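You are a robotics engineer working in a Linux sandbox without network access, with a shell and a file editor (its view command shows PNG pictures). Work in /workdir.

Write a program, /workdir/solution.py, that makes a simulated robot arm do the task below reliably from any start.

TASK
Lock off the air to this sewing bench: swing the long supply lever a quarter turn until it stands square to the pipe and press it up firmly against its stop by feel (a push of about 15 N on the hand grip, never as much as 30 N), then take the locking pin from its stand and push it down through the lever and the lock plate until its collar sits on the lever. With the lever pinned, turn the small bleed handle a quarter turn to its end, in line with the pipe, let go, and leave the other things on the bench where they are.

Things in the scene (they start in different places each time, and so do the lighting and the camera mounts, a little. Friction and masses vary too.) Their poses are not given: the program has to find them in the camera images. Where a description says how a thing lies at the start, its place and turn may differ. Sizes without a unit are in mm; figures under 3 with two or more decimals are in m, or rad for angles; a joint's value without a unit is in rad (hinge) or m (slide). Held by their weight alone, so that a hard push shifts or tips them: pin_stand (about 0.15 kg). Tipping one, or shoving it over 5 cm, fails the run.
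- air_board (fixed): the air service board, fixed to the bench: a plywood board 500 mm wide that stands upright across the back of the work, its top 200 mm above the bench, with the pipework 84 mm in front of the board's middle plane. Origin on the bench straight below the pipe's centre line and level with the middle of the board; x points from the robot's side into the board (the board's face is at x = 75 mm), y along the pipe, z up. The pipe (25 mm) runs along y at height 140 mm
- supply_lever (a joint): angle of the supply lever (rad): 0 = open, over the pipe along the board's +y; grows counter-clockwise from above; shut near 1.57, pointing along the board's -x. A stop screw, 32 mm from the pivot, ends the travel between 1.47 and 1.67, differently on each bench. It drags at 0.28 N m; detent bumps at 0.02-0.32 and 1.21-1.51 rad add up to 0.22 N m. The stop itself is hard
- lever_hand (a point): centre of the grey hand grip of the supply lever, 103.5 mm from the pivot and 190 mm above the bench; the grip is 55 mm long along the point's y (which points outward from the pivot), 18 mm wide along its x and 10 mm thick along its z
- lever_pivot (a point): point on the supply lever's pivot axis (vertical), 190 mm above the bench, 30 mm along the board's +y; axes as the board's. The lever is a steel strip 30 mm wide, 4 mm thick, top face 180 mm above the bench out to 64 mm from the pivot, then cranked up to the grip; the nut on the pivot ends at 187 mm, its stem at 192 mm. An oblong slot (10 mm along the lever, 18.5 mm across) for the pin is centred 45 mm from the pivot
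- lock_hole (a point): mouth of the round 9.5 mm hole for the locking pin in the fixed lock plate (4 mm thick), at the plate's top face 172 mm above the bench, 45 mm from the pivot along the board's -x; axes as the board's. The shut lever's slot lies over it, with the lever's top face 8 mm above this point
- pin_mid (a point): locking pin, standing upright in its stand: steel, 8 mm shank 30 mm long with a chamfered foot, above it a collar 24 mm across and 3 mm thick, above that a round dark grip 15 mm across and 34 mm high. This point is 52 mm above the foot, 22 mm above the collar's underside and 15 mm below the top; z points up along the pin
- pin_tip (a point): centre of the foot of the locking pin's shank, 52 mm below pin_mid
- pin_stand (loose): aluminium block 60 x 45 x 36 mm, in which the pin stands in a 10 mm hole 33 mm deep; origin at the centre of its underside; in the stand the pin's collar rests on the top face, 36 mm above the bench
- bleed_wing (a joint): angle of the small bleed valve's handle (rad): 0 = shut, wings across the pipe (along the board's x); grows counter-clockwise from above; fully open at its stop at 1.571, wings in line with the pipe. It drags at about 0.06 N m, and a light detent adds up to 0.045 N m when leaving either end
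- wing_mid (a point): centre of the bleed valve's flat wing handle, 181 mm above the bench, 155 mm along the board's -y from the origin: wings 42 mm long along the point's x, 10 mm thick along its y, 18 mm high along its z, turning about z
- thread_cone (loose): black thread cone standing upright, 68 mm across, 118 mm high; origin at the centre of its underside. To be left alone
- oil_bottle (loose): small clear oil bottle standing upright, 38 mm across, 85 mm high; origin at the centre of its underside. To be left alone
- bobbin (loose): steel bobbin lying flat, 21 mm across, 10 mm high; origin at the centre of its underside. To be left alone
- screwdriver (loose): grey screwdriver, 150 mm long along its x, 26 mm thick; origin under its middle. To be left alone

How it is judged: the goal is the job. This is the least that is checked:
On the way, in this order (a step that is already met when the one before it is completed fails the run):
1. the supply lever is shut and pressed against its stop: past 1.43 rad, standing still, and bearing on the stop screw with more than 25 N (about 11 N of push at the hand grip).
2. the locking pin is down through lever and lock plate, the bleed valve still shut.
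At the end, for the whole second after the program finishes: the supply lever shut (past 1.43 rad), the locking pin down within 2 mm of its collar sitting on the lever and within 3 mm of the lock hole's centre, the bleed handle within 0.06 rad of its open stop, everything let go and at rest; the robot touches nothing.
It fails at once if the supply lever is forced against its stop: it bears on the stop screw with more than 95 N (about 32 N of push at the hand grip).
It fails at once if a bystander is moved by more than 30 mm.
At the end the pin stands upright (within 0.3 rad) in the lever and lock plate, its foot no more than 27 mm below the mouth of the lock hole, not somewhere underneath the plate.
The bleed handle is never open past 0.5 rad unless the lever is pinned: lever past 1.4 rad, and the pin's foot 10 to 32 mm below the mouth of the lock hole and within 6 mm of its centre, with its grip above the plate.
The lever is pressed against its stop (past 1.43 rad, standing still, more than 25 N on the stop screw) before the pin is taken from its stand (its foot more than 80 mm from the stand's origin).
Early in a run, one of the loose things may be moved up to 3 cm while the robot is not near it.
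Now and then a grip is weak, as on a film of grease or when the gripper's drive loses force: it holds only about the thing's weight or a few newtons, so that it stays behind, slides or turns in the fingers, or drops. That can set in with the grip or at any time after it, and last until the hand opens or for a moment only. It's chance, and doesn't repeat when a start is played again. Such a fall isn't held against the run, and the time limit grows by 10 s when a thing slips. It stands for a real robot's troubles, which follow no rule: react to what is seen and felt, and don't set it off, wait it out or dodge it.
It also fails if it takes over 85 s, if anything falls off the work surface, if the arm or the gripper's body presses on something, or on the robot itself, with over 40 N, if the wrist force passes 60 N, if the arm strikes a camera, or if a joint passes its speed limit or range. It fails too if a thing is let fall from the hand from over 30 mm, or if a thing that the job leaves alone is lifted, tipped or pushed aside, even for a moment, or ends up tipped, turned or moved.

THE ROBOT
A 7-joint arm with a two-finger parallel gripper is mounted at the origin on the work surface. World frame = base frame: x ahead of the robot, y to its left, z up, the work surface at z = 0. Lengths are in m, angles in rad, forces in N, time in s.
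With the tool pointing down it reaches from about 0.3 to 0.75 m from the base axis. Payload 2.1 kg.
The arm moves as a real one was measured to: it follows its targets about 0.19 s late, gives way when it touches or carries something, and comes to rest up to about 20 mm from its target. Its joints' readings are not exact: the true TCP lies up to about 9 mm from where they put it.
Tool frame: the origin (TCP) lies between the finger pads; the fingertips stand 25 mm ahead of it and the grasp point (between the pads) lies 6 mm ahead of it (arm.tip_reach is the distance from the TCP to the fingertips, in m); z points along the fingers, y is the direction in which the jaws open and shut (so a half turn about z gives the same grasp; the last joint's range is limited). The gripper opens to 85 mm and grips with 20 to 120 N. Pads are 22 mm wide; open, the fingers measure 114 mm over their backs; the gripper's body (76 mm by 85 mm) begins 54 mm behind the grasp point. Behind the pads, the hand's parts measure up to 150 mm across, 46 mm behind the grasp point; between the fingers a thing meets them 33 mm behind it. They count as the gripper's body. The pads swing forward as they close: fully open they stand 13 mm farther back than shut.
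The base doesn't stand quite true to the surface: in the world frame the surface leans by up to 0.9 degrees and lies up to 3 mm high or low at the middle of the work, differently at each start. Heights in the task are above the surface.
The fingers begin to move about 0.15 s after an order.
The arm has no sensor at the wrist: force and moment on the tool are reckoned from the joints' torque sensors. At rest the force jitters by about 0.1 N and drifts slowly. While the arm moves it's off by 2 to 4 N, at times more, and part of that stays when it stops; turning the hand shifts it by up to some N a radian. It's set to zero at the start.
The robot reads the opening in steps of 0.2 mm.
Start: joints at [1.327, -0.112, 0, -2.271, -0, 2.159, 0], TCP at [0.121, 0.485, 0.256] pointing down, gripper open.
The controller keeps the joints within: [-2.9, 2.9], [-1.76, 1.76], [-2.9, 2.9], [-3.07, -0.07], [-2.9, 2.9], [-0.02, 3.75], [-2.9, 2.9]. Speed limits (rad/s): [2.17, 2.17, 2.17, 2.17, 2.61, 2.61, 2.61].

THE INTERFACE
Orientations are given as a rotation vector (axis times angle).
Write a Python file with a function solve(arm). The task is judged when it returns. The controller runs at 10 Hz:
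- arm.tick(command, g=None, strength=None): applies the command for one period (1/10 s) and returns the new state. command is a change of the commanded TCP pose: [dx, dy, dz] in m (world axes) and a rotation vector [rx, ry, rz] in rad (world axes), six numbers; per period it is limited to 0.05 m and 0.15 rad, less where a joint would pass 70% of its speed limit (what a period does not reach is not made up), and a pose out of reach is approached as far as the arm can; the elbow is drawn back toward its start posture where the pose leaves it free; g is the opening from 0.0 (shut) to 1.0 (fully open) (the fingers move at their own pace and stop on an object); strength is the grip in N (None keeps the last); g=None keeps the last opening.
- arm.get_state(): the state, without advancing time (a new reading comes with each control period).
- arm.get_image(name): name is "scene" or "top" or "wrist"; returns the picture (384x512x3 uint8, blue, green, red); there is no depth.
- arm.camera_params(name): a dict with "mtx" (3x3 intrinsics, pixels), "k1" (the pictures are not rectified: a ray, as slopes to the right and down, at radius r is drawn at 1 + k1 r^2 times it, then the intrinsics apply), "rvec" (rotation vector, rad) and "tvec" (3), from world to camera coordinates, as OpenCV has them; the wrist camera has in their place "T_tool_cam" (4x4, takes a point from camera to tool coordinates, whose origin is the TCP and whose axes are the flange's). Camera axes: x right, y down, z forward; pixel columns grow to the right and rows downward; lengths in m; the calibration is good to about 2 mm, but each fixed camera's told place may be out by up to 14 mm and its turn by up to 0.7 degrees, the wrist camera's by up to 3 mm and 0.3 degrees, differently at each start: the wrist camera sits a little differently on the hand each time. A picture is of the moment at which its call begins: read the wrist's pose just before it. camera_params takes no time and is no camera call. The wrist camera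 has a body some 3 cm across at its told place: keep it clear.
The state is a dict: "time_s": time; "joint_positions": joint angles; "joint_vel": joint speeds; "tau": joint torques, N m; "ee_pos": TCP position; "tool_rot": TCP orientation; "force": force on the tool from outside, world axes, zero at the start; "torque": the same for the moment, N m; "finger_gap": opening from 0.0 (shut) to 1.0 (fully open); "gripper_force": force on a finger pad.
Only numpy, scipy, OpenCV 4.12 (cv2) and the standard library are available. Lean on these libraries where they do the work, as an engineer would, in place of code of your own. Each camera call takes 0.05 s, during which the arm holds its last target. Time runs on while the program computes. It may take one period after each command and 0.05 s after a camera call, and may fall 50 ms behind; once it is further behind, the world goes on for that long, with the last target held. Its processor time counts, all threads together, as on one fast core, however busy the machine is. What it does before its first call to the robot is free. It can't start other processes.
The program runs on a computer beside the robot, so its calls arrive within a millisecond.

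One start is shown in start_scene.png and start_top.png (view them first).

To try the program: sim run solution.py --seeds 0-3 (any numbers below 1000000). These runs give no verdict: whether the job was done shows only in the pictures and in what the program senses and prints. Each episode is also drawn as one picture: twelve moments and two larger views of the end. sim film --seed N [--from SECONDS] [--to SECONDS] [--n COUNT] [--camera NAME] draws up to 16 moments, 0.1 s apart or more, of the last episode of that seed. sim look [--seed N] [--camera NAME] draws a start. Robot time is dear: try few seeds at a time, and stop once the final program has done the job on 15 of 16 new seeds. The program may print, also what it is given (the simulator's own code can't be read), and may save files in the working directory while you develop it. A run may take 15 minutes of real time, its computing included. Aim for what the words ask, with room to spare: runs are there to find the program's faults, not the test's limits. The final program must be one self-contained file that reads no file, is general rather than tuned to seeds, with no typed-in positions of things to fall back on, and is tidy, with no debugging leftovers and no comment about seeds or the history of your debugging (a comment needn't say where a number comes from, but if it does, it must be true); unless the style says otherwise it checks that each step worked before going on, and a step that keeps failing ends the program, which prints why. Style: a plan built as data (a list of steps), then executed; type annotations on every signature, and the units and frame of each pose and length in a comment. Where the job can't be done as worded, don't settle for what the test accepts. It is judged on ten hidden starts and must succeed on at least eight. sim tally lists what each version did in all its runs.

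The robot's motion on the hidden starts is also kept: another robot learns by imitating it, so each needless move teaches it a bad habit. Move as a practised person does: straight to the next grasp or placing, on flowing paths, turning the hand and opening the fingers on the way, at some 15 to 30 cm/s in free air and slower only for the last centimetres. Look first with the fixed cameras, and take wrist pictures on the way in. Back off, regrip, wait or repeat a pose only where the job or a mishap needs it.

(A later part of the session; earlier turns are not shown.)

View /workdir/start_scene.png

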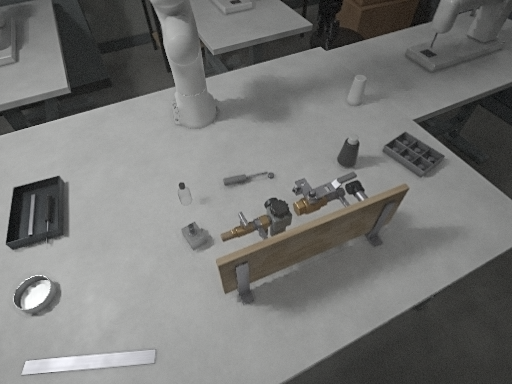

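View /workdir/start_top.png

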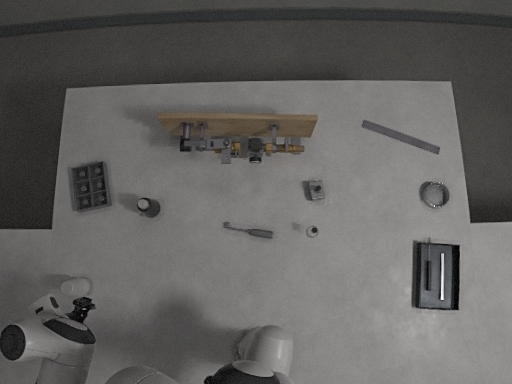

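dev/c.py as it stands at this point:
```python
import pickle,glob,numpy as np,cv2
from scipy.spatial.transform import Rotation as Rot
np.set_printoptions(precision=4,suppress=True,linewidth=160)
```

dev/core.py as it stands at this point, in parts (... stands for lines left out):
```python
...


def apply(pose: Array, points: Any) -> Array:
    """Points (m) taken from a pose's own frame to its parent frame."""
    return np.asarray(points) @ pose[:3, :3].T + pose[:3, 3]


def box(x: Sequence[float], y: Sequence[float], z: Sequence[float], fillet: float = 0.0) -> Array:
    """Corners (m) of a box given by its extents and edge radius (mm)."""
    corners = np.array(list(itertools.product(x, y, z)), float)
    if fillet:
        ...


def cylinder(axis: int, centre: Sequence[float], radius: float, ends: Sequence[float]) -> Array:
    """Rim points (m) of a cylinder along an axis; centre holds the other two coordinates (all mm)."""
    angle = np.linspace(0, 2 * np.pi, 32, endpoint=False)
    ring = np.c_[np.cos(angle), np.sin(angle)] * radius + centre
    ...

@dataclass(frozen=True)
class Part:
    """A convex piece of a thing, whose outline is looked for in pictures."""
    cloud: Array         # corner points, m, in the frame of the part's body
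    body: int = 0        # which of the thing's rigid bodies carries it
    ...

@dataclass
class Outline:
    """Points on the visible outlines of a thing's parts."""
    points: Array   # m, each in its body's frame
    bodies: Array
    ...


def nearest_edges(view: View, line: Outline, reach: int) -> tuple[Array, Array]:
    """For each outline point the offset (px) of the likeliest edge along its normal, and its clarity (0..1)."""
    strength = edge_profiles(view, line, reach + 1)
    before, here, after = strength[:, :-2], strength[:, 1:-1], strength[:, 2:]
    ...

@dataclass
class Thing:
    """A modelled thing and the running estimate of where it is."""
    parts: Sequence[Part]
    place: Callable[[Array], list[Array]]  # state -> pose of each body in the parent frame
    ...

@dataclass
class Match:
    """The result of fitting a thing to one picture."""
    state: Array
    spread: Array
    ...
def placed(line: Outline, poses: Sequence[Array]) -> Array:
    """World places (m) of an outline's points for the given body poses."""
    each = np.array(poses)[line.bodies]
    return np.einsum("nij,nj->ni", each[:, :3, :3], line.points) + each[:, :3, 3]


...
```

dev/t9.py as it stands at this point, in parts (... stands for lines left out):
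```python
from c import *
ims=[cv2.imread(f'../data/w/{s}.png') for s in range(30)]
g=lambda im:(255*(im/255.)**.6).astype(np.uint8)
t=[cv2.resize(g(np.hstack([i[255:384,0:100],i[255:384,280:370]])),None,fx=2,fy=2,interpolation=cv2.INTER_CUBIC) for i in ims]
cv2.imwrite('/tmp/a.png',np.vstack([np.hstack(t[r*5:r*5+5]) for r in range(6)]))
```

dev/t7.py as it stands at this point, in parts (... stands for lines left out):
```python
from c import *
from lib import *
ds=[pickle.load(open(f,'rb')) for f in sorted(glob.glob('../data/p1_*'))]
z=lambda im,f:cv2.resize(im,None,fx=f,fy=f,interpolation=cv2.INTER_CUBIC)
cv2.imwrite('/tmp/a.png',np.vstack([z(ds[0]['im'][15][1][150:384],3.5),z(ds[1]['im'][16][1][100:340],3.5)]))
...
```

```bash
cd /workdir; cat > solution.py <<'E'
"""Lock off the air to the sewing bench: shut the supply lever, pin it, open the bleed valve.

Lengths are in m, angles in rad, forces in N and times in s unless a comment says mm.
Frames: "world" is the robot's base frame as its joint readings give it; "board" and "tool" are as
in the task; "pin" has its origin at the pin's foot and z up along it. A "pose" is a 4x4 matrix;
a "stance" is the tool's [x, y, z, yaw, pitch, roll] in the world, all angles zero pointing down.

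The fixed cameras say roughly where things are. On each way in, the outlines of the modelled
parts are fitted to wrist pictures, and the goal of the running move follows the fit.
"""
from __future__ import annotations

import itertools
from dataclasses import dataclass
from typing import Any, Callable, Optional, Sequence

import cv2
import numpy as np
from scipy.ndimage import maximum_filter
from scipy.spatial.transform import Rotation

Array = np.ndarray
Goal = Callable[[], Array]  # gives the stance to make for, from the latest estimates
MM = 1e-3
UP = np.array([0.0, 0.0, 1.0])

cv2.setNumThreads(1)


class StepFailed(Exception):
    """A step's check did not hold."""


# ---------------------------------------------------------------- geometry

def transform(shift: Any = (0, 0, 0), turn: Any = (0, 0, 0)) -> Array:
    """Pose from a shift (m) and a rotation vector (rad), both in the parent frame."""
    pose = np.eye(4)
    pose[:3, :3] = cv2.Rodrigues(np.array(turn, float))[0]
    pose[:3, 3] = shift
    return pose


def apply(pose: Array, points: Any) -> Array:
    """Points (m) taken from a pose's own frame to its parent frame."""
    return np.asarray(points) @ pose[:3, :3].T + pose[:3, 3]


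def attitude(stance: Array) -> Rotation:
    """The tool's orientation in the world at a stance."""
    return Rotation.from_euler("ZYX", stance[3:] + [0, 0, np.pi])


def pose_of(stance: Array) -> Array:
    """The tool's pose in the world at a stance."""
    return transform(stance[:3], attitude(stance).as_rotvec())


def raised(stance: Array, height: float) -> Array:
    """The stance moved up by a height (m)."""
    return stance + [0, 0, height, 0, 0, 0]


def box(x: Sequence[float], y: Sequence[float], z: Sequence[float], fillet: float = 0.0) -> Array:
    """Corners (m) of a box given by its extents and edge radius (mm)."""
    corners = np.array(list(itertools.product(x, y, z)), float)
    if fillet:
        outward = np.sign(corners - corners.mean(0))
        ways = np.array(list(itertools.product((0, 1), repeat=3))[1:])
        ways = ways / np.linalg.norm(ways, axis=1, keepdims=True)
        corners = (corners[:, None] + fillet * outward[:, None] * (ways - 1)).reshape(-1, 3)
    return corners * MM


def cylinder(axis: int, centre: Sequence[float], radius: float, ends: Sequence[float], sides: int = 32) -> Array:
    """Rim points (m) of a cylinder along an axis; centre holds the other two coordinates (all mm)."""
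    angle = np.linspace(0, 2 * np.pi, sides, endpoint=False)
    ring = np.c_[np.cos(angle), np.sin(angle)] * radius + centre
    return np.vstack([np.insert(ring, axis, end, axis=1) for end in ends]) * MM


# ---------------------------------------------------------------- the things

@dataclass(frozen=True)
class Part:
    """A convex piece of a thing, whose outline is looked for in pictures."""
    name: str
    cloud: Array         # corner points, m, in the frame of the part's body
    body: int = 0        # which of the thing's rigid bodies carries it
    weight: float = 1.0  # trust in its outline; 0 for a part that only hides others
    solid: bool = True   # False for an opening or a face, which hides nothing


LEVER_TOP = 0.180                         # m, board z of the lever strip's top face
PIVOT = np.array([0.0, 0.030, 0.0])       # m, board frame: foot of the lever's axis
WING_AXIS = np.array([0.0, -0.155, 0.0])  # m, board frame: foot of the bleed handle's axis
SEAT = np.array([-0.045, 0.030, 0.150])   # m, board frame: the pin's foot when its collar sits on the lever
SHANK = 0.030                             # m, from the pin's foot to its collar
LEVER_ARM = 0.1035                        # m, from the pivot to the middle of the hand grip
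LEVER, WING = 1, 2                        # body numbers; the board itself is 0
YAW, LEVER_ANGLE, WING_ANGLE = 5, 6, 7    # places in the board's state

# Sizes in mm, in the frame of each part's body, upper parts first. Those that the task
# does not give were measured in wrist pictures.
PLANK = Part("plank", box((75, 93), (-250, 250), (41, 200)), weight=0.4)
BOARD_PARTS = (
    Part("grip", box((-9, 9), (77, 131), (185, 195), fillet=3), LEVER),
    Part("stem", cylinder(2, (0, 0), 6, (192,)), LEVER, weight=0.5),
    Part("nut", cylinder(2, (0, 0), 10, (180, 187)), LEVER, weight=0),
    Part("crank", np.vstack([box((-15, 15), (64,), (176, 180)), box((-12, 12), (78,), (188, 192))]), LEVER, 0),
    Part("slot", box((-9.25, 9.25), (40, 50), (180,)), LEVER, weight=2, solid=False),
    Part("strip", box((-15, 15), (4, 64), (176, 180)), LEVER),
    Part("wing", box((-21.5, 21.5), (-5, 5), (172, 190), fillet=4), WING),
    Part("knob", cylinder(2, (-1, -61.5), 20.8, (165, 184)), weight=0.3),
    Part("stop", box((-42, -22), (-5, 18), (168, 184)), weight=0),
    Part("hole", cylinder(2, (-45, 30), 4.75, (172,)), weight=2, solid=False),
    Part("plate", box((-62, 18), (15, 45), (168, 172))),
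    Part("gauge", cylinder(0, (-60.3, 141.4), 19.2, (-47.1, -35.3)), weight=0.5),
    Part("valve", cylinder(1, (0, 140), 20.3, (-10.3, 70), sides=6), weight=0.5),
    Part("elbow", cylinder(1, (0, 140), 16, (149.7, 182)), weight=0.5),
    Part("nozzle", cylinder(1, (0, 140), 10, (-215.4, -185)), weight=0.5),
    Part("pipe", cylinder(1, (0, 140), 18, (-185, 175)), weight=0),
    PLANK,
)
PIN_PARTS = (
    Part("pin grip", cylinder(2, (0, 0), 7.5, (33, 67))),
    Part("collar", cylinder(2, (0, 0), 12, (30, 33))),
    Part("shank", np.vstack([cylinder(2, (0, 0), 4, (1.5, 30)), cylinder(2, (0, 0), 2.5, (0,))])),
)
STAND_PARTS = (*PIN_PARTS[:2], Part("stand", box((-30, 30), (-22.5, 22.5), (-6, 30)), weight=0.5))  # pin frame
PAD_PARTS = tuple(  # tool frame, fingers fully open
    Part("pad", box(x, side * np.array(y), z), weight=weight) for side in (1, -1)
    for x, y, z, weight in (((-12, -7), (44, 60), (-40, 3), 0), ((-9, 11), (47, 60), (-40, 10), 0),
                            ((-20, 20), (30, 60), (-50, -27), 0), ((-8.7, 10.7), (42.5, 48), (-27, 9.7), 1)))

# What the hand must keep clear of with the lever shut: boxes in the board frame, mm.
OBSTACLES = (
    box((75, 93), (-250, 250), (0, 200)), box((-22, 75), (-216, 185), (118, 192)),
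    box((-30, 30), (-115, -35), (40, 186)), box((-49, 0), (-81, -40), (120, 162)),
    box((-63, 0), (-10, 46), (166, 186)), box((-132, 0), (10, 50), (175, 196)),
)
# The hand's surface with the fingers half open, camera included: tool frame, m.
HAND_POINTS = np.vstack([
    box((-11, 11), (-35, 0, 35), (24, 0)), box((-20, 0, 20), (-68, -35, 35, 68), (-25, -50)),
    box((-38, 0, 38), (-43, -20, 0, 20, 43), (-48, -70, -95, -120, -148)),
    box((-97, -62), (-42, -7), (-100, -136))])


def place_board(state: Array) -> list[Array]:
    """World poses of board, lever and wing.

    The state is the world place (m) of the point at the lever's level over the board's origin,
    the lean about world x and y, the yaw, the lever's angle and the wing's angle (rad).
    """
    board = transform(state[:3], (state[3], state[4], 0)) @ transform(-LEVER_TOP * UP, state[YAW] * UP)
    return [board, board @ transform(PIVOT, state[LEVER_ANGLE] * UP),
            board @ transform(WING_AXIS, state[WING_ANGLE] * UP)]


def place_stand(state: Array) -> list[Array]:
    """World pose of the pin in its stand, from its foot (m, world) and the stand's yaw (rad)."""
    return [transform(state[:3], state[3] * UP)]


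def place_held_pin(state: Array) -> list[Array]:
    """Pose of the held pin in the tool frame, from the middle of its grip (m) and its pitch and roll (rad)."""
    return [pose_of(np.r_[state[:3], 0, state[3:]]) @ transform(-0.050 * UP)]


def place_pads(state: Array) -> list[Array]:
    """Shift (m, tool frame) at which the pads appear to the camera as it was told to sit."""
    return [transform(state)]


def finger_covers(tool: Array, gap: float) -> list[Array]:
    """Point clouds (m, in the tool pose's parent frame) that enclose the fingers at a gap (m)."""
    half, tip = gap / 2 / MM, 24 - 13 * (gap / 0.085) ** 2.5  # mm, tool frame
    finger = (box((-11, 11), (half - 1, half + 14), (tip - 40, tip)),
              np.vstack([box((-15, 15), (half, half + 34), (tip - 45, tip - 36)),
                         box((-21, 21), (half * 0.5 - 2, 70), (-60, -50))]))
    return [apply(tool, cloud * [1, side, 1]) for cloud in finger for side in (1, -1)]


def clearance(board: Array, start: Array, end: Array, points: Array) -> float:
    """Least distance (m) between tool-frame points and the board's parts along a straight move between stances."""
    swept = np.vstack([apply(pose_of(stance), points) for stance in np.linspace(start, end, 8)])
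    local = apply(np.linalg.inv(board), swept)
    return min(np.linalg.norm(local - np.clip(local, block[0], block[-1]), axis=1).min() for block in OBSTACLES)


# ---------------------------------------------------------------- seeing

EDGE_NOISE = 1.5  # px, allowed for each outline point


class View:
    """A picture with its camera's lens and pose; points are in that pose's parent frame (m)."""

    def __init__(self, image: Array, mtx: Array, k1: float, pose: Array) -> None:
        self.image, self.mtx, self.k1, self.pose = image, np.array(mtx), k1, pose
        blue, green, red = cv2.split(cv2.GaussianBlur(image.astype(np.float32), (0, 0), 0.7))
        grey = (blue + green + red) / 3 + 25
        self.light, self.warmth = np.log(grey), (red - blue) / grey
        self.channels = cv2.merge([self.light, self.warmth])

    def shrunk(self, scale: float) -> View:
        """The same view with its picture scaled down."""
        image = cv2.resize(self.image, None, fx=scale, fy=scale, interpolation=cv2.INTER_AREA)
        half = (scale - 1) / 2
        return View(image, np.array([[scale, 0, half], [0, scale, half], [0, 0, 1]]) @ self.mtx, self.k1, self.pose)

    def project(self, points: Array) -> Array:
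        """Pixels of points (m)."""
        local = (points - self.pose[:3, 3]) @ self.pose[:3, :3]
        slope = local[..., :2] / np.maximum(local[..., 2:], 0.01)
        radius2 = np.minimum((slope ** 2).sum(-1, keepdims=True), 2.0)
        return slope * (1 + self.k1 * radius2) * self.mtx[0, 0] + self.mtx[:2, 2]

    def on_level(self, pixels: Array, height: float) -> Array:
        """Points (m) where the pixels' rays meet the level z = height (m)."""
        slope = cv2.undistortPoints(np.asarray(pixels, float).reshape(-1, 1, 2), self.mtx,
                                    np.array([self.k1, 0, 0, 0])).reshape(-1, 2)
        rays = np.c_[slope, np.ones(len(slope))] @ self.pose[:3, :3].T
        return self.pose[:3, 3] + rays * (height - self.pose[2, 3]) / rays[:, 2:]

    def mask(self, clouds: Sequence[Array]) -> Array:
        """A picture that is 1 where convex point clouds (m) appear."""
        mask = np.zeros(self.light.shape, np.uint8)
        for cloud in clouds:
            paint(mask, self.project(cloud))
        return mask


def paint(mask: Array, pixels: Array) -> None:
    """Set a mask to 1 over the convex hull of some pixels and a narrow margin round it."""
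    hull = cv2.convexHull(pixels.round().astype(np.int32))
    cv2.fillConvexPoly(mask, hull, 1)
    cv2.polylines(mask, [hull], True, 1, 4)


def sample(image: Array, pixels: Array) -> Array:
    """Image values at an array of pixels."""
    values = cv2.remap(image, pixels.astype(np.float32).reshape(-1, *pixels.shape[-2:]), None,
                       cv2.INTER_LINEAR, borderMode=cv2.BORDER_REPLICATE)
    return values.reshape(pixels.shape[:-1] + image.shape[2:])


@dataclass
class Outline:
    """Points on the visible outlines of a thing's parts."""
    points: Array   # m, each in its body's frame
    bodies: Array
    names: Array
    weights: Array
    pixels: Array
    normals: Array  # unit, in the picture

    def placed(self, poses: Sequence[Array]) -> Array:
        """The points (m) in the parent frame of the given body poses."""
        each = np.array(poses)[self.bodies]
        return np.einsum("nij,nj->ni", each[:, :3, :3], self.points) + each[:, :3, 3]


def outline(view: View, parts: Sequence[Part], poses: Sequence[Array], covers: Sequence[Array],
            spacing: float) -> Outline:
    """Sample the parts' outlines at a spacing (px); covers (point clouds, m) and earlier parts hide later ones."""
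    hidden = view.mask(covers)
    hidden[:4] = hidden[-4:] = hidden[:, :4] = hidden[:, -4:] = 1
    found = []
    for part in parts:
        pixels = view.project(apply(poses[part.body], part.cloud))
        hull = cv2.convexHull(pixels.astype(np.float32), returnPoints=False)[:, 0]
        ring = np.r_[hull, hull[0]]
        sides = np.diff(pixels[ring], axis=0)
        lengths = np.linalg.norm(sides, axis=1) + 1e-9
        run = np.r_[0, np.cumsum(lengths)]
        at = np.arange(spacing / 2, run[-1], max(spacing, run[-1] / 250))
        side = np.searchsorted(run, at) - 1
        share = ((at - run[side]) / lengths[side])[:, None]
        points = part.cloud[ring[side]] * (1 - share) + part.cloud[ring[side + 1]] * share
        seen = view.project(apply(poses[part.body], points))
        column, row = np.clip(seen.round(), 0, np.array(hidden.shape[::-1]) - 1).astype(int).T
        keep = (hidden[row, column] == 0) & (part.weight > 0)
        normals = (sides / lengths[:, None])[side][:, ::-1] * [1, -1]
        labels = [np.full(keep.sum(), label) for label in (part.body, part.name, part.weight)]
        found.append((points[keep], *labels, seen[keep], normals[keep]))
        if part.solid:
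            paint(hidden, pixels)
    return Outline(*map(np.concatenate, zip(*found)))


def nearest_edges(view: View, line: Outline, reach: int) -> tuple[Array, Array]:
    """For each outline point the offset (px) of the likeliest edge along its normal, and its clarity (0..1)."""
    across = line.pixels[:, None] + np.arange(-reach - 1.5, reach + 2)[:, None] * line.normals[:, None]
    along = 1.3 * line.normals[:, None, ::-1] * [1, -1]
    values = np.mean([sample(view.channels, across + k * along) for k in (-1, 0, 1)], axis=0)
    strength = np.linalg.norm(np.diff(values, axis=1), axis=2)
    before, here, after = strength[:, :-2], strength[:, 1:-1], strength[:, 2:]
    offsets = np.arange(-reach, reach + 1)
    merit = np.sqrt(here) * (here >= before) * (here >= after) * np.exp(-(offsets / (1.2 * reach)) ** 2)
    best = np.arange(len(merit)), merit.argmax(1)
    bend = np.maximum(2 * here[best] - before[best] - after[best], 1e-6)
    fraction = np.clip((after[best] - before[best]) / (2 * bend), -0.5, 0.5)
    return offsets[best[1]] + fraction, np.clip((here[best] - 0.012) / 0.03, 0, 1) * (merit[best] > 0)


@dataclass
class Match:
    """The result of fitting a thing to one picture."""
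    state: Array
    spread: Array
    names: Array  # the part that each visible outline point belongs to
    hits: Array   # whether an edge was found at it

    def share(self, *names: str) -> float:
        """Share of the outline (of the named parts, or of all) that lies on edges."""
        hits = self.hits[np.isin(self.names, names)] if names else self.hits
        return float(hits.mean()) if len(hits) >= 8 else 0.0


@dataclass
class Thing:
    """A modelled thing and the running estimate of where it is."""
    parts: Sequence[Part]
    place: Callable[[Array], list[Array]]  # state -> pose of each body
    state: Array                           # x, y, z (m), then angles (rad)
    spread: Array                          # standard deviation of each state value
    sightings: int = 0

    def poses(self) -> list[Array]:
        """The estimated pose of each body."""
        return self.place(self.state)

    def search(self, view: View, covers: Sequence[Array], span: Sequence[float], step: float,
               start: Optional[Array] = None) -> Array:
        """The state shifted within +-span (m, in x, y and z) to where the outline best lies on edges."""
        state = self.state if start is None else start
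        line = outline(view, self.parts, self.place(state), covers, spacing=7.0)
        if len(line.points) < 8:
            return state
        points = line.placed(self.place(state))
        smooth = cv2.GaussianBlur(view.channels, (0, 0), 1.3)
        slopes = np.dstack([cv2.Sobel(smooth, cv2.CV_32F, 1, 0), cv2.Sobel(smooth, cv2.CV_32F, 0, 1)]) / 8
        axes = [np.arange(-round(half / pace), round(half / pace) + 1) * pace
                for half, pace in zip(span, (step, step, 3 * step))]
        shifts = np.stack(np.meshgrid(*axes), -1).reshape(-1, 3).astype(np.float32)
        motion = np.array([view.project(points + MM * axis) - line.pixels for axis in np.eye(3)], np.float32) / MM
        found = sample(slopes, np.tensordot(shifts, motion, 1) + line.pixels.astype(np.float32))
        nx, ny = line.normals.T.astype(np.float32)
        across = np.abs(found[..., 0] * nx + found[..., 2] * ny) + np.abs(found[..., 1] * nx + found[..., 3] * ny)
        along = np.abs(found[..., 2] * nx - found[..., 0] * ny)
        scores = np.clip((across - along) / 0.025, 0, 1) @ line.weights
        return state + np.r_[shifts[scores.argmax()], np.zeros(len(state) - 3)]

    def fit(self, view: View, covers: Sequence[Array], reaches: Sequence[int] = (5, 3, 2),
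            start: Optional[Array] = None) -> Match:
        """Robust fit of the outline to edges sought within ever smaller reaches (px), the estimate as its prior."""
        state = self.state if start is None else start
        for reach in reaches:
            line = outline(view, self.parts, self.place(state), covers, spacing=3.5)
            if len(line.points) < 8:
                return Match(self.state, self.spread, np.zeros(0, str), np.zeros(0, bool))
            misses, clarity = nearest_edges(view, line, reach)
            moved = [view.project(line.placed(self.place(state + nudge))) for nudge in 1e-5 * np.eye(len(state))]
            motion = ((moved - line.pixels) * line.normals).sum(2).T / 1e-5 * self.spread
            offsets = misses + motion @ ((state - self.state) / self.spread)
            for _ in range(5):
                weights = line.weights * clarity / (EDGE_NOISE * (1 + (misses / (0.4 * reach)) ** 2)) ** 2
                covariance = np.linalg.inv(motion.T @ (motion * weights[:, None]) + np.eye(len(state)))
                change = covariance @ motion.T @ (weights * offsets)
                misses = offsets - motion @ change
            state = self.state + change * self.spread
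        return Match(state, self.spread * np.sqrt(np.diag(covariance)), line.names,
                     (np.abs(misses) < 1.2) & (clarity > 0.3))

    def accept(self, match: Match, drift: Any) -> None:
        """Take a fit as the estimate, allowing each value a drift (m, rad) until the next picture."""
        self.state, self.spread = match.state, np.hypot(match.spread, drift)
        self.sightings += 1


def find_board(top: View, scene: View) -> tuple[Array, Array]:
    """The board's state as the top and the scene camera see it, found by the plywood's colour."""
    work = top.mask([box((250, 800), (-500, 500), (0, 200))])  # mm, world: what the arm reaches ahead
    bench, warmest = np.percentile(top.warmth[work > 0], (50, 98.5))
    wood = cv2.morphologyEx(work & (top.warmth > (bench + warmest) / 2), cv2.MORPH_OPEN, np.ones((3, 3), np.uint8))
    count, labels, stats, _ = cv2.connectedComponentsWithStats(wood)
    if count < 2:
        raise StepFailed("no plywood in the top picture")
    points = top.on_level(np.argwhere(labels == 1 + stats[1:, cv2.CC_STAT_AREA].argmax())[:, ::-1], 0.2)
    corners = cv2.boxPoints(cv2.minAreaRect(points[:, :2].astype(np.float32)))
    side = max(np.diff(corners[:3], axis=0), key=np.linalg.norm)
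    yaw = np.arctan(-side[0] / side[1])
    local = apply(transform(turn=-yaw * UP), points)
    origin = [local[:, 0].max() - 0.092, (local[:, 1].max() + local[:, 1].min()) / 2, LEVER_TOP]
    plank = Thing([PLANK], place_board, np.r_[apply(transform(turn=yaw * UP), origin), 0, 0, yaw, 0.03, 0],
                  np.array([0.05, 0.05, 1e-4, 1e-4, 1e-4, 0.05, 1e-4, 1e-4]))
    above, aside = (plank.fit(view, [], start=plank.search(view, [], (span, span, 0), 0.004))
                    for view, span in ((top, 0.03), (scene, 0.06)))
    if above.share() < 0.4:
        raise StepFailed("the plywood in the top picture does not have the board's shape")
    return above.state, aside.state if aside.share() > 0.5 else above.state


def find_stands(view: View, allowed: Array, bench: float) -> list[Array]:
    """States of likely pin stands, best first: a dark spot on an even, stand-sized rectangle.

    The view has about 3 mm to the pixel; allowed masks it; bench is the bench's world z (m).
    """
    spots = cv2.GaussianBlur(view.light, (0, 0), 3.0) - cv2.GaussianBlur(view.light, (0, 0), 1.3)
    peaks = np.argwhere((spots == maximum_filter(spots, 5)) & (spots > 0.03) & (allowed > 0))
    yaws = np.arange(0, np.pi, np.pi / 16)
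    turns = Rotation.from_rotvec(np.outer(yaws, UP)).as_matrix()
    shifts = box(range(-4, 5, 2), range(-4, 5, 2), (0,))
    circle = cylinder(2, (0, 0), 1, (0,), sides=16)
    face = box(range(-24, 25, 8), range(-16, 17, 8), (0,))
    face = face[np.linalg.norm(face, axis=1) > 0.017]
    along = np.linspace(-0.75, 0.75, 6)
    rims = [[box((a,), b * along, (0,)), box((-a,), b * along, (0,)),
             box(a * along, (b,), (0,)), box(a * along, (-b,), (0,))] for a, b in ((27, 19.5), (33, 25.5))]
    rims = np.einsum("yij,rskj->ryski", turns, rims)  # inside or outside, yaw, side, point
    found = []
    for row, column in peaks:
        centre = view.on_level([column, row], bench + 0.062)[0] - 0.026 * UP
        spot = view.light[row, column]
        near, far = sample(view.light, view.project(centre + np.array([18 * circle, 70 * circle])))
        gloom = max(np.percentile(far, 70) - np.percentile(near, 30), 0.0)
        if np.percentile(near, 10) - spot < 0.12 or gloom > 0.65:
            continue
        values = sample(view.channels, view.project(centre + shifts[:, None, None, None, None] + rims))
        steps = values[:, 1] - values[:, 0]
        edges = np.linalg.norm(steps.mean(-2) * [1, 2], axis=-1) - 0.7 * steps[..., 0].std(-1)
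        edges = np.sort(np.clip(edges, 0, 0.12))[..., :3].mean(-1)
        shift, turn = np.unravel_index(edges.argmax(), edges.shape)
        centre = centre + shifts[shift]
        low, middle, high = np.percentile(sample(view.light, view.project(centre + face @ turns[turn].T)), (15, 50, 95))
        contrast = max(middle - spot, 0.01)
        score = edges.max() * min(contrast, 0.4) / (1 + (2 * (high - low) / contrast) ** 2) / (1 + (2 * gloom) ** 4)
        found.append((score, np.r_[centre - SHANK * UP, yaws[turn]]))
    return [state for _, state in sorted(found, key=lambda item: -item[0])]


# ---------------------------------------------------------------- moving

TICK = 0.1       # s, the controller's period
BLEND = 0.4      # s, over which a path's corners are rounded
FAST = 0.26      # m/s, in free air
NEAR = 0.11      # m/s, on the last centimetres
TURN_RATE = 1.2  # rad/s
FULL_GAP = 0.085  # m, the fingers fully open

# The arm's links as modified Denavit-Hartenberg rows (a and d in m, alpha in rad), and the
# stiffness and friction of its joint servos, fitted to logged moves.
LINKS = ((0, 0.333, 0), (0, 0, -np.pi / 2), (0, 0.316, np.pi / 2), (0.0825, 0, np.pi / 2),
         (-0.0825, 0.384, -np.pi / 2), (0, 0, np.pi / 2), (0.088, 0, np.pi / 2))
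JOINT_STIFFNESS = np.diag([41.0, 30, 49, 26, 32, 30, 10])       # N m/rad
TOOL_STIFFNESS = np.diag([220.0, 220, 220, 8.5, 8.5, 8.5])      # N/m, N m/rad
FRICTION = np.array([0.3, 0.74, 0.35, 0.84, 0.45, 1.05, 0.34])  # N m
BIAS = np.array([0, 0.2, 0, 0.32, 0, 0.12, -0.05])              # N m
SAG = 0.9                                                       # N, downward at the TCP


def jacobian(joints: Array, tcp: Array) -> Array:
    """The 6x7 world-frame Jacobian at the TCP (m, world)."""
    frame, columns = np.eye(4), []
    for (a, d, alpha), angle in zip(LINKS, joints):
        frame = frame @ transform((a, 0, 0), (alpha, 0, 0)) @ transform(d * UP, angle * UP)
        columns.append(np.r_[np.cross(frame[:3, 2], tcp - frame[:3, 3]), frame[:3, 2]])
    return np.array(columns).T


class Hand:
    """Leads the tool along rounded paths, making up for the friction in the arm's joints."""

    def __init__(self, arm: Any) -> None:
        self.arm = arm
        self.state = arm.get_state()
        self.sent = self.state["ee_pos"].copy(), Rotation.from_rotvec(self.state["tool_rot"])
        self.effort = np.zeros(7)  # N m, added for joints that stay stuck
        self.opening, self.strength = FULL_GAP, 40.0
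        self.lens = arm.camera_params("wrist")
        self.camera = np.array(self.lens["T_tool_cam"])  # pose in the tool frame
        self.halt()

    def stance(self) -> Array:
        """Where the tool is."""
        down = Rotation.from_rotvec(self.state["tool_rot"]) * Rotation.from_rotvec([np.pi, 0, 0])
        return np.r_[self.state["ee_pos"], down.as_euler("ZYX")]

    def pose(self) -> Array:
        """The tool's pose in the world."""
        return transform(self.state["ee_pos"], self.state["tool_rot"])

    def gap(self) -> float:
        """The gap between the fingers (m)."""
        return self.state["finger_gap"] * FULL_GAP

    def halt(self) -> None:
        """Drop the rest of the path and aim at where the tool is."""
        self.aim, self.period = self.stance(), TICK
        self.trail = [(self.aim, BLEND)]

    def photo(self) -> View:
        """A wrist picture, placed in the world; to be taken straight after a period."""
        self.period = 1.5 * TICK
        return View(self.arm.get_image("wrist"), self.lens["mtx"], self.lens["k1"], self.pose() @ self.camera)

    def fixed_photo(self, name: str) -> View:
        """A fixed camera's picture, placed in the world."""
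        lens = self.arm.camera_params(name)
        pose = np.linalg.inv(transform(lens["tvec"], lens["rvec"]))
        return View(self.arm.get_image(name), lens["mtx"], lens["k1"], pose)

    def step(self, aim: Array, free: bool = True, push: Any = (0, 0, 0)) -> None:
        """Spend one period following the recent aims' mean; free is False in contact; push is in N, world."""
        self.aim = aim
        self.trail = [(aim, self.period), *self.trail[:5]]
        stances, periods = zip(*self.trail)
        target = np.diff(np.minimum(np.cumsum([0, *periods]), BLEND)) @ np.array(stances) / BLEND
        self.period = TICK
        self.servo(target, free, np.asarray(push, float))

    def servo(self, target: Array, free: bool, push: Array) -> None:
        """Command a stance, offset by what it takes to overcome friction and to give the push (N, world)."""
        tcp, speeds, wanted = self.state["ee_pos"], self.state["joint_vel"], attitude(target)
        jac = jacobian(self.state["joint_positions"], tcp)
        inverse = np.linalg.pinv(jac)
        twist = (wanted * Rotation.from_rotvec(self.state["tool_rot"]).inv()).as_rotvec()
        to_go = inverse @ np.r_[target[:3] - tcp, twist - np.clip(twist, -0.004, 0.004)] - 0.12 * speeds
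        way = np.clip(to_go / (0.0015 if free else 0.008), -1, 1)
        self.effort *= np.where((self.effort * way >= 0) & free, 1.0, 0.5)
        if free:
            self.effort = np.clip(self.effort + 0.07 * FRICTION * way * (np.abs(speeds) < 0.012),
                                  -0.8 * FRICTION, 0.8 * FRICTION)
        torque = 0.8 * FRICTION * way + self.effort - BIAS + jac[:3].T @ (push + SAG * UP)
        offset = jac @ np.linalg.solve(JOINT_STIFFNESS + jac.T @ TOOL_STIFFNESS @ jac, torque)
        place, turn = self.sent
        change = np.r_[target[:3] + offset[:3] - place,
                       (Rotation.from_rotvec(offset[3:]) * wanted * turn.inv()).as_rotvec()]
        change /= max(1.0, np.linalg.norm(change[:3]) / 0.048, np.linalg.norm(change[3:]) / 0.145,
                      np.abs(inverse[:4] @ change).max() / 0.135, np.abs(inverse[4:] @ change).max() / 0.165)
        self.sent = place + change[:3], Rotation.from_rotvec(change[3:]) * turn
        self.state = self.arm.tick(change, self.opening / FULL_GAP, self.strength)

    def move(self, goal: Goal, speed: float, watch: Optional[Callable[[], None]] = None,
             guard: float = 25.0) -> None:
        """Lead toward a goal at a speed (m/s) without stopping there; a rise in force over guard (N) fails."""
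        calm, arrived = self.state["force"], False
        while not arrived:
            rest = goal() - self.aim
            duration = max(np.linalg.norm(rest[:3]) / speed, np.linalg.norm(rest[3:]) / TURN_RATE, self.period)
            arrived = duration == self.period
            self.step(self.aim + rest * self.period / duration)
            if np.linalg.norm(self.state["force"] - calm) > guard:
                raise StepFailed("the hand met something on its way")
            calm = 0.9 * calm + 0.1 * self.state["force"]
            if watch:
                watch()

    def reach(self, goal: Goal, level: float, height: float, watch: Optional[Callable[[], None]] = None,
              patience: float = 2.0) -> bool:
        """Keep at a goal until the tool is within a level and a vertical distance (m) of it, or time (s) is up."""
        for _ in range(round(patience / TICK)):
            miss = goal() - self.stance()
            if np.hypot(*miss[:2]) < level and abs(miss[2]) < height:
                return True
            self.move(goal, NEAR, watch)
        return False

    def grip(self, opening: float, strength: float = 40.0) -> float:
        """Stand still while the fingers go to an opening (m) or stop on something; returns the gap (m)."""
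        self.opening, self.strength = opening, strength
        for count in range(15):
            before = self.gap()
            self.step(self.aim, free=False)
            if abs(self.gap() - opening) < 0.004 or (count > 2 and abs(self.gap() - before) < 0.0005):
                break
        return self.gap()


# ---------------------------------------------------------------- the job

HANDLE_LEVEL = 0.202  # m, board z of the TCP holding the lever or the wing
CLEAR = 0.036         # m above that, where the fingertips pass over all of the board
PIN_HOLD = 0.062      # m, pin z of the TCP holding the pin
PRESS = 16.0          # N, at the lever's hand grip
LEVER_DRAG = 2.7      # N, at the lever's hand grip
BOARD_DOUBT = np.array([0.02, 0.02, 0.008, 0.007, 0.007, 0.015, 0.04, 0.04])     # m, rad: before a wrist picture
BOARD_DRIFT = np.array([0.001, 0.001, 0.0005, 0.001, 0.001, 0.002, 0.005, 0.005])  # m, rad: between pictures


class Job:
    """What is known of the bench, and the steps that change it."""

    def __init__(self, arm: Any) -> None:
        self.hand = Hand(arm)
        self.board: Thing
        self.stands: list[Array]   # candidates from the top camera, best first
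        self.top_board: Array      # the board's state as the top camera put it
        self.stand: Thing
        self.pin: Thing            # in the tool frame, while it is held
        self.last_photo = -1.0     # s

    # -- looking

    def due(self, interval: float) -> bool:
        """Whether an interval (s) has passed since the last wrist picture; if so, one is counted as taken."""
        if self.hand.state["time_s"] - self.last_photo < interval - 0.01:
            return False
        self.last_photo = self.hand.state["time_s"]
        return True

    def covers(self) -> list[Array]:
        """Point clouds (m, world) of the fingers."""
        return finger_covers(self.hand.pose(), self.hand.gap())

    def track_board(self, view: View, covers: Sequence[Array]) -> Match:
        """Refit the board to a wrist picture, searching about if the plain fit is poor."""
        board = self.board
        match = board.fit(view, covers)
        if not board.sightings or match.share() < 0.7:
            span = (0.008, 0.008, 0.0) if board.sightings else (0.034, 0.034, 0.006)
            other = board.fit(view, covers, start=board.search(view, covers, span, 0.002))
            match = max(match, other, key=Match.share)
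        if match.share() > 0.6 and (match.names != "plank").sum() > (50 if board.sightings else 110):
            board.accept(match, BOARD_DRIFT)
        return match

    def watch_board(self, goal: Goal, within: float) -> Callable[[], None]:
        """A watcher that tracks the board once the tool is within a distance (m) of a goal."""
        def watch() -> None:
            if np.linalg.norm((goal() - self.hand.stance())[:3]) < within and self.due(0.25):
                self.track_board(self.hand.photo(), self.covers())
        return watch

    def survey(self) -> None:
        """Find the board and the stand with the fixed cameras, and the wrist camera's seat from the pads."""
        hand = self.hand
        top, scene, wrist = hand.fixed_photo("top"), hand.fixed_photo("scene"), hand.photo()
        self.top_board, aside = find_board(top, scene)
        self.board = Thing(BOARD_PARTS, place_board, (self.top_board + aside) / 2, BOARD_DOUBT.copy())
        ahead = top.mask([box((260, 700), (-500, 500), (60,))])  # mm, world
        pipework = top.mask([apply(place_board(self.top_board)[0], np.vstack(
            [PLANK.cloud, box((-18, 18), (-215, 185), (125, 190)), box((-58,), (15, 45), (172,))]))])
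        self.stands = find_stands(top, ahead > pipework, 0.0)
        if not self.stands:
            raise StepFailed("no pin stand in the top picture")
        wrist.pose = hand.camera
        pads = Thing(PAD_PARTS, place_pads, np.zeros(3), np.full(3, 0.003))
        match = pads.fit(wrist, [], (8, 5, 3, 2), pads.search(wrist, [], (0.004, 0.004, 0.002), 0.0007))
        if match.share() < 0.6:
            raise StepFailed("the finger pads are not to be made out in the wrist picture")
        hand.camera = transform(-match.state) @ hand.camera

    # -- shared moves

    def lift_clear(self) -> None:
        """Rise straight up, if need be, until the fingertips pass over all of the board."""
        level = self.board.state[2] - LEVER_TOP + HANDLE_LEVEL + CLEAR
        if self.hand.aim[2] < level:
            above = raised(self.hand.aim, level - self.hand.aim[2])
            self.hand.move(lambda: above, NEAR + level - self.hand.aim[2])

    def take_handle(self, goal: Goal, width: float, strength: float) -> None:
        """Come down on a handle of a width (m) at the goal stance and grip it with a strength (N)."""
        hand, seen = self.hand, self.board.sightings
        watch = self.watch_board(goal, 0.17)
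        self.lift_clear()
        hand.opening = width + 0.034
        far = np.linalg.norm((goal() - hand.aim)[:2])
        hand.move(lambda: raised(goal(), CLEAR + min(0.12 * far, 0.055)), FAST, watch)
        hand.reach(lambda: raised(goal(), CLEAR), 0.012, 0.05, watch)
        for _ in range(8):
            if self.board.sightings > seen:
                break
            hand.move(lambda: raised(goal(), CLEAR), NEAR, watch)
        else:
            raise StepFailed("the wrist camera does not make out the board")
        hand.move(goal, NEAR, watch, guard=12.0)
        if not hand.reach(goal, 0.003, 0.006):
            raise StepFailed("the hand did not get down to the handle")
        if abs(hand.grip(0.0, strength) - width) > 0.004:
            raise StepFailed(f"the fingers closed to {hand.gap() / MM:.0f} mm, not on the handle")

    # -- the lever

    def at_lever(self, angle: float) -> Array:
        """The stance that holds the lever's hand grip at a lever angle (rad)."""
        lever = self.board.poses()[0] @ transform(PIVOT, angle * UP)
        return np.r_[apply(lever, [0, LEVER_ARM, HANDLE_LEVEL]), self.board.state[YAW] + angle - np.pi / 2, 0, 0]

    def feel_lever(self) -> tuple[float, float]:
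        """The held lever's angle (rad), and the raw reading of the push that shuts it (N at the hand grip)."""
        board, state = self.board.poses()[0], self.hand.state
        grip = apply(self.hand.pose(), 0.012 * UP)
        x, y, _ = apply(np.linalg.inv(board), grip) - PIVOT
        moment = np.cross(state["ee_pos"] - apply(board, PIVOT), state["force"]) + state["torque"]
        return np.arctan2(-x, y), -moment[2] / LEVER_ARM

    def shut_lever(self) -> None:
        """Swing the lever round, feel for its stop and press it there."""
        hand, board = self.hand, self.board
        self.take_handle(lambda: self.at_lever(board.state[LEVER_ANGLE]), 0.018, 25.0)
        angle, readings = board.state[LEVER_ANGLE], []
        while angle < 1.42:
            angle = min(angle + TICK * (1.15 if angle < 1.15 else 0.7), 1.42)
            hand.step(self.at_lever(angle), free=False)
            readings.append(self.feel_lever()[1])
            if readings[-1] - readings[0] > 22.0:
                raise StepFailed("the lever jams on its way")
        push, pressed, (angle, _) = 0.0, 0, self.feel_lever()
        zero = np.median(readings[-3:]) - LEVER_DRAG
        for _ in range(60):
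            before, (angle, reading) = angle, self.feel_lever()
            felt, still = reading - zero, angle - before < 0.006
            if angle < 1.38 and not still:
                zero += 0.5 * (felt - LEVER_DRAG)
            pressed = pressed + 1 if still and felt > PRESS - 1.5 else 0
            if pressed == 5:
                break
            if still or felt > PRESS:
                push += np.clip(0.3 * (PRESS - felt), -4.0, 2.0)
            lead = self.at_lever(max(angle + 0.06, 1.42))
            lead[3] = self.at_lever(max(angle, 1.40))[3]
            heading = board.state[YAW] + angle
            hand.step(lead, False, -push * np.array([np.cos(heading), np.sin(heading), 0]))
        else:
            raise StepFailed("the push on the lever did not build up")
        rest = self.at_lever(angle)
        for share in (0.6, 0.25, 0.0):
            hand.step(rest, False, -share * push * np.array([np.cos(heading), np.sin(heading), 0]))
        hand.grip(0.040)
        given = reading - self.feel_lever()[1]
        board.state[LEVER_ANGLE], board.spread[LEVER_ANGLE] = angle, 0.04
        print(f"lever at {angle:.2f} rad, pressed with {given:.1f} N")
        if angle < 1.43 or given < 12.0:
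            raise StepFailed("the lever was not pressed against its stop")

    # -- the pin

    def watch_stand(self) -> None:
        """Track the pin in its stand, first seeking it around where it is thought to be."""
        stand = self.stand
        if np.linalg.norm((stand.state[:2] - self.hand.state["ee_pos"][:2])) > 0.10 or not self.due(0.25):
            return
        view, covers = self.hand.photo(), self.covers()
        starts = [stand.state]
        if not stand.sightings:
            small = view.shrunk(np.linalg.norm(stand.state[:3] + 0.05 * UP - view.pose[:3, 3]) / view.mtx[0, 0] / 0.003)
            around = small.mask([stand.state[:3] + cylinder(2, (0, 0), 55, (55,))])
            starts = [stand.search(view, covers, (0.006, 0.006, 0), 0.001, start)
                      for start in find_stands(small, around > small.mask(covers), stand.state[2] - 0.006)[:2]]
        matches = [stand.fit(view, covers, (6, 4, 3, 2), start) for start in starts]
        match = max(matches, key=Match.share, default=None)
        if match and match.share("pin grip", "collar") > 0.55 and match.share("stand") > 0.45:
            stand.accept(match, (0.001, 0.001, 0.0005, 0.01))

    def pin_grasp(self) -> Array:
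        """Yaw, pitch and roll (rad) for taking the pin: the plainest that keeps the hand off the pipework."""
        def merit(angles: Array) -> float:
            stance = np.r_[self.stand.state[:3] + PIN_HOLD * UP, angles]
            room = clearance(self.board.poses()[0], stance, raised(stance, 0.14), HAND_POINTS)
            return min(room, 0.022) - 0.004 * abs(angles[0] - self.board.state[YAW]) - 0.02 * angles[1]
        options = [np.array([self.board.state[YAW] + turn, -lean, 0]) for lean in (0, 0.15, 0.3)
                   for turn in (0, 0.4, -0.4, 0.8, -0.8, 1.2, -1.2)]
        return options[0] if merit(options[0]) >= 0.022 else max(options, key=merit)

    def passing_level(self, low: Array, high: Array, points: Array) -> float:
        """The lowest TCP level (m, world) over the low stance from which a straight move to the high one is clear."""
        for level in np.linspace(low[2] + 0.11, high[2], 3):
            if clearance(self.board.poses()[0], raised(low, level - low[2]), high, points) > 0.012:
                return level
        return high[2] + 0.01

    def take_pin(self) -> None:
        """Go over the stand, making sure of it on the way, and grip the pin."""
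        hand = self.hand
        if not self.stands:
            raise StepFailed("no place is left where the pin stand could be")
        shift = np.r_[self.board.state[:3] - self.top_board[:3], 0]
        stand = self.stand = Thing(STAND_PARTS, place_stand, self.stands[0] + shift + [0, 0, 0.006 - 0.006, 0],
                                   np.array([0.03, 0.03, 0.005, 0.3]))
        angles = self.pin_grasp()

        def goal() -> Array:
            return np.r_[stand.state[:3] + PIN_HOLD * UP, angles]

        self.lift_clear()
        hand.opening = 0.045
        height = self.passing_level(goal(), hand.aim, HAND_POINTS) - goal()[2]
        hand.move(lambda: raised(goal(), height), FAST, self.watch_stand)
        for _ in range(12):
            if stand.sightings:
                break
            hand.move(lambda: raised(goal(), height), NEAR, self.watch_stand)
        else:
            self.stands.pop(0)
            raise StepFailed("the pin is not where the top camera suggested")
        angles = self.pin_grasp()
        hand.move(lambda: raised(goal(), 0.04), 0.7 * FAST, self.watch_stand)
        hand.reach(lambda: raised(goal(), 0.04), 0.008, 0.07, self.watch_stand)
        hand.move(goal, NEAR, self.watch_stand, guard=12.0)
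        if not hand.reach(goal, 0.0015, 0.002, self.watch_stand):
            raise StepFailed("the hand did not get down to the pin")
        self.stands[0] = stand.state - shift
        if abs(hand.grip(0.0, 60.0) - 0.015) > 0.003:
            raise StepFailed(f"the fingers closed to {hand.gap() / MM:.0f} mm, not on the pin")
        middle = apply(np.linalg.inv(hand.pose()), stand.state[:3] + 0.050 * UP) * [1, 0, 1]
        self.pin = Thing(PIN_PARTS, place_held_pin, np.r_[middle, hand.stance()[4], 0],
                         np.array([0.0015, 0.0005, 0.0015, 0.02, 0.005]))

    def track_pin(self, view: View) -> None:
        """Refit the held pin to a wrist picture."""
        if self.hand.gap() < 0.012:
            raise StepFailed("the pin is gone from the fingers")
        world, view.pose = view.pose, self.hand.camera
        match = self.pin.fit(view, finger_covers(np.eye(4), self.hand.gap()))
        view.pose = world
        if match.share() > 0.6:
            self.pin.accept(match, (0.0002, 0.0001, 0.0002, 0.002, 0.001))

    def over_hole(self, height: float) -> Array:
        """The stance that holds the pin upright with its foot at a height (m) above its seated place."""
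        foot = self.pin.poses()[0][:3, 3]
        stance = np.r_[apply(self.board.poses()[0], SEAT + height * UP), self.board.state[YAW], self.pin.state[3], 0]
        actual = stance.copy()
        actual[3:] += np.clip(self.hand.stance()[3:] - stance[3:], -0.03, 0.03)
        stance[:3] -= attitude(actual).apply(foot)
        return stance

    def watch_pin_and_board(self) -> None:
        """Track the held pin, and the board once the hole is near."""
        near = np.linalg.norm((self.over_hole(SHANK) - self.hand.stance())[:3]) < 0.09
        if self.due(0.25 if near else 0.45):
            view = self.hand.photo()
            self.track_pin(view)
            if near:
                pin = self.hand.pose() @ self.pin.poses()[0]
                self.track_board(view, self.covers() + [apply(pin, part.cloud) for part in PIN_PARTS])

    def insert_pin(self) -> None:
        """Draw the pin out of its stand, carry it over and push it down until its collar sits."""
        hand, watch = self.hand, self.watch_pin_and_board
        start = hand.aim
        self.board.spread = np.hypot(self.board.spread, 2 * BOARD_DRIFT)
        carried = np.vstack([HAND_POINTS, apply(self.pin.poses()[0], box((-12, 12), (-12, 12), (0, 30)))])
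        level = self.passing_level(start, self.over_hole(SHANK + 0.035), carried)
        hand.move(lambda: raised(start, 0.025), NEAR)
        hand.move(lambda: raised(start, level - start[2] + 0.015), FAST, watch)
        hand.move(lambda: self.over_hole(SHANK + 0.035), FAST, watch)
        hand.move(lambda: self.over_hole(SHANK + 0.006), 0.08, watch)
        hand.reach(lambda: self.over_hole(SHANK + 0.005), 0.0006, 0.003, watch, patience=3.0)
        calm, height = hand.state["force"][2], SHANK + 0.005
        for _ in range(50):
            actual = hand.stance()[2] - self.over_hole(0.0)[2]
            felt = hand.state["force"][2] - calm
            if felt > 6.0:
                break
            height = max(height - TICK * (0.02 if actual > 0.017 else 0.04), actual - 0.016)
            hand.step(self.over_hole(height), free=actual > 0.02)
        print(f"pin stopped {actual / MM:.1f} mm above its seat, pushed with {felt:.1f} N")
        if actual > 0.004:
            raise StepFailed("the pin did not go down")
        hand.halt()
        hand.grip(0.040)

    # -- the bleed valve

    def at_wing(self, angle: float) -> Array:
        """The stance that holds the bleed handle at a wing angle (rad)."""
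        return np.r_[apply(self.board.poses()[0], WING_AXIS + HANDLE_LEVEL * UP), self.board.state[YAW] + angle, 0, 0]

    def open_bleed(self) -> None:
        """Turn the bleed handle until it is felt to stop, let go and rise clear."""
        hand, board = self.hand, self.board
        self.take_handle(lambda: self.at_wing(board.state[WING_ANGLE]), 0.010, 30.0)
        angle = board.state[WING_ANGLE]
        for _ in range(45):
            before = hand.stance()[3] - board.state[YAW]
            angle = min(angle + TICK * (TURN_RATE if angle < 1.4 else 0.4), 1.75)
            hand.step(self.at_wing(angle), free=False)
            turned = hand.stance()[3] - board.state[YAW]
            if turned > 1.45 and turned - before < 0.012:
                break
        print(f"wing at {turned:.2f}")
        hand.halt()
        hand.grip(0.040)
        board.state[WING_ANGLE], board.spread[WING_ANGLE] = np.pi / 2, 0.1
        above = raised(hand.aim, 0.05)
        hand.move(lambda: above, NEAR)
        hand.reach(lambda: above, 0.01, 0.005)
        self.track_board(hand.photo(), self.covers())
        print(f"wing seen at {board.state[WING_ANGLE]:.2f}")


@dataclass(frozen=True)
class Step:
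    """One step of the plan."""
    name: str
    action: Callable[[Job], None]


PLAN = (
    Step("survey the bench", Job.survey),
    Step("shut the lever", Job.shut_lever),
    Step("take the pin", Job.take_pin),
    Step("insert the pin", Job.insert_pin),
    Step("open the bleed valve", Job.open_bleed),
)


def solve(arm: Any) -> None:
    """Carry out the plan."""
    job = Job(arm)
    for step in PLAN:
        try:
            step.action(job)
        except StepFailed as failure:
            print(step.name, failure)
            return
E
sed -i 's/ + \[0, 0, 0.006 - 0.006, 0\]//; s/- 0.02 \* angles\[1\]/+ 0.02 * angles[1]/' solution.py
cat > dev/run.py <<'E'
import sys,pickle,time,traceback; sys.path.insert(0,'/workdir')
import numpy as np, solution as S
LOG=dict(t=[],fits=[],ims=[],steps=[])
class Rec:
    def __init__(s,a): s.a=a;s.tip_reach=a.tip_reach;s.last=None
    def get_state(s): s.last=s.a.get_state();return s.last
    def camera_params(s,n): p=s.a.camera_params(n);LOG[n+'_p']=p;return p
    def get_image(s,n):
        im=s.a.get_image(n);LOG['ims'].append((n,im,s.last));return im
    def tick(s,c,g=None,st=None):
        s.last=s.a.tick(c,g,st);return s.last
_sv=S.Hand.servo
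def servo(h,target,free,push):
    _sv(h,target,free,push);LOG['t'].append(dict(target=target,free=free,push=push,s=h.state,st=h.stance(),sent=h.sent,open=h.opening,fn=[f.f_code.co_name for f,_ in traceback.walk_stack(None) if f.f_code.co_name in [p.action.__name__ for p in S.PLAN]][:1]))
S.Hand.servo=servo
_fit=S.Thing.fit
def fit(th,view,covers,*a,**k):
    m=_fit(th,view,covers,*a,**k)
    LOG['fits'].append(dict(im=len(LOG['ims'])-1,image=view.image,pose=view.pose,mtx=view.mtx,k1=view.k1,covers=covers,place=th.place.__name__,parts=[(p.name,p.cloud,p.body,p.weight,p.solid) for p in th.parts],prior=th.state.copy(),pspread=th.spread.copy(),state=m.state.copy(),spread=m.spread,share=m.share(),names=m.names,hits=m.hits,t=R.last['time_s'],tool=(R.last['ee_pos'],R.last['tool_rot'])));return m
S.Thing.fit=fit
def solve(arm):
    global R
    R=Rec(arm)
    try: S.solve(R)
    finally:
        f=f'/workdir/data/r_{int(time.time()*100)%10**8:08d}.pkl';pickle.dump(LOG,open(f,'wb'));print(f)
E
cat > dev/show.py <<'E'
import sys;sys.path.insert(0,'/workdir')
from c import *
import solution as S
def load(k): 
    return pickle.load(open(sorted(glob.glob('/workdir/data/r_*'))[int(k)] if k.startswith('-') else glob.glob(f'/workdir/data/r_*{k}.pkl')[0],'rb'))
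def thing(f): return S.Thing([S.Part(*p) for p in f['parts']],getattr(S,f['place']),f['prior'],f['pspread'])
def view(f): return S.View(f['image'],f['mtx'],f['k1'],f['pose'])
def draw(fs,z=2,crop=None):
    im=cv2.resize(cv2.convertScaleAbs(fs[0]['image'],alpha=1.2),None,fx=z,fy=z,interpolation=cv2.INTER_CUBIC)
    for k,f in enumerate(fs):
        v=view(f);th=thing(f);line=S.outline(v,th.parts,th.place(f['state']),f['covers'],3.5)
        if len(line.points):
            o,c=S.nearest_edges(v,line,2)
            for p,oo,cc in zip(line.pixels,o,c): cv2.circle(im,tuple(((p+.5)*z-.5).round().astype(int)),1 if z>1 else 0,(0,255,0) if abs(oo)<1.2 and cc>.3 else (0,0,255),-1)
    if crop: im=im[crop[1]*z:crop[3]*z,crop[0]*z:crop[2]*z].copy()
    cv2.putText(im,'%.2f '%fs[0]['t']+' '.join('%.2f'%f['share'] for f in fs),(5,20),0,.6,(0,255,255),1);return im
def mont(ims,n,fn='/tmp/a.png'):
    ims=ims+[ims[0]*0]*(-len(ims)%n);cv2.imwrite(fn,np.vstack([np.hstack(ims[r:r+n]) for r in range(0,len(ims),n)]))
if __name__=='__main__':
    d=load(sys.argv[1]);mode=sys.argv[2];t0,t1=(map(float,sys.argv[3:5]) if len(sys.argv)>4 else (0,999))
    if 'f' in mode:
        for f in d['fits']:
            if t0<=f['t']<=t1:print('%.2f'%f['t'],f['place'][6:],(f['state']*1e3).round(1),'%.2f'%f['share'],len(f['hits']),(f['spread'][:3]*1e3).round(2))
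    if 't' in mode:
        for r in d['t']:
            s=r['s']
            if t0<=s['time_s']<=t1:print('%.2f'%s['time_s'],r['fn'][0][:6] if r['fn'] else '',(r['st'][:3]*1e3).round(1),r['st'][3:].round(3),((r['target']-r['st'])[:4]*1e3).round(1),s['force'].round(1),'%.2f'%s['torque'][2],'g%.1f'%(s['finger_gap']*85),'%.0f'%s['gripper_force'],'p%.1f'%np.linalg.norm(r['push']))
    if 'i' in mode:
        g={}
        for f in d['fits']:
            if t0<=f['t']<=t1:g.setdefault(id(f['image']),[]).append(f)
        g=list(g.values());z=1 if len(g)>9 else 2
        if len(g)>20:g=[g[i] for i in np.linspace(0,len(g)-1,20).astype(int)]
        mont([draw(x,z) for x in g],4 if z==1 else 2 if len(g)<5 else 3)
E
cd dev; cat > t12.py <<'E'
from show import *
d=pickle.load(open(sorted(glob.glob('../data/p1_*'))[0],'rb'));P=d['wrist_p'];T=np.array(P['T_tool_cam'])
for s in range(30):
    v=S.View(cv2.imread(f'../data/w/{s}.png'),P['mtx'],P['k1'],T);p=S.Thing(S.PAD_PARTS,S.place_pads,np.zeros(3),np.full(3,.003))
    m=p.fit(v,[],(8,5,3,2),p.search(v,[],(.004,.004,.002),.0007));print(s,(-m.state*1e3).round(2),round(m.share(),2),len(m.hits),(m.spread*1e3).round(2))
E
python3 t12.py
```

```text
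0 [-1.01  1.28  1.35] 0.94 34 [0.33 0.16 0.4 ]
1 [-0.55 -1.66  0.77] 0.91 34 [0.33 0.18 0.42]
2 [0.7  2.16 2.55] 0.68 34 [0.55 0.33 0.68]
3 [0.74 0.3  1.44] 0.91 34 [0.33 0.17 0.42]
4 [ 0.83  0.36 -2.2 ] 0.94 32 [0.34 0.18 0.43]
5 [ 2.86  1.14 -1.05] 0.94 32 [0.35 0.17 0.43]
6 [0.43 1.26 2.28] 0.94 36 [0.3  0.16 0.39]
7 [ 0.41 -0.49  0.88] 0.94 34 [0.32 0.18 0.42]
8 [ 0.15 -0.65  0.76] 0.94 34 [0.34 0.18 0.42]
9 [0.52 1.49 0.7 ] 0.91 33 [0.32 0.17 0.42]
10 [-1.13 -1.48 -0.86] 0.97 34 [0.33 0.18 0.43]
11 [-1.64  1.26 -0.82] 0.94 33 [0.35 0.16 0.42]
12 [ 1.55 -0.03  1.93] 0.94 34 [0.32 0.18 0.42]
13 [0.57 1.8  1.31] 0.94 34 [0.33 0.16 0.41]
14 [-0.71  0.91  0.69] 0.97 34 [0.33 0.18 0.42]
15 [ 1.03 -2.44  1.79] 0.94 35 [0.31 0.17 0.41]
16 [-0.92 -0.22  1.58] 0.97 34 [0.33 0.16 0.4 ]
17 [ 2.68 -0.1   1.86] 0.91 34 [0.33 0.17 0.42]
18 [-0.87  0.81  2.14] 0.94 35 [0.32 0.16 0.4 ]
19 [ 0.21 -1.19  0.27] 0.94 33 [0.35 0.18 0.43]
20 [0.58 0.43 1.24] 0.94 34 [0.32 0.16 0.4 ]
21 [1.52 0.44 0.85] 0.94 35 [0.31 0.17 0.42]
22 [1.31 2.16 2.16] 0.71 35 [0.47 0.29 0.61]
23 [0.12 0.54 2.44] 0.94 35 [0.34 0.17 0.41]
24 [ 4.22 -0.71  1.54] 0.76 34 [0.48 0.35 0.72]
25 [-0.74 -1.58  0.56] 0.91 35 [0.33 0.17 0.41]
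26 [-1.4  -0.27  1.15] 0.94 34 [0.35 0.17 0.42]
27 [2.66 3.59 2.16] 0.85 33 [0.46 0.26 0.57]
28 [3.63 0.43 1.58] 0.8 35 [0.51 0.34 0.69]
29 [-1.22  0.52  1.71] 0.97 34 [0.36 0.17 0.41]
```

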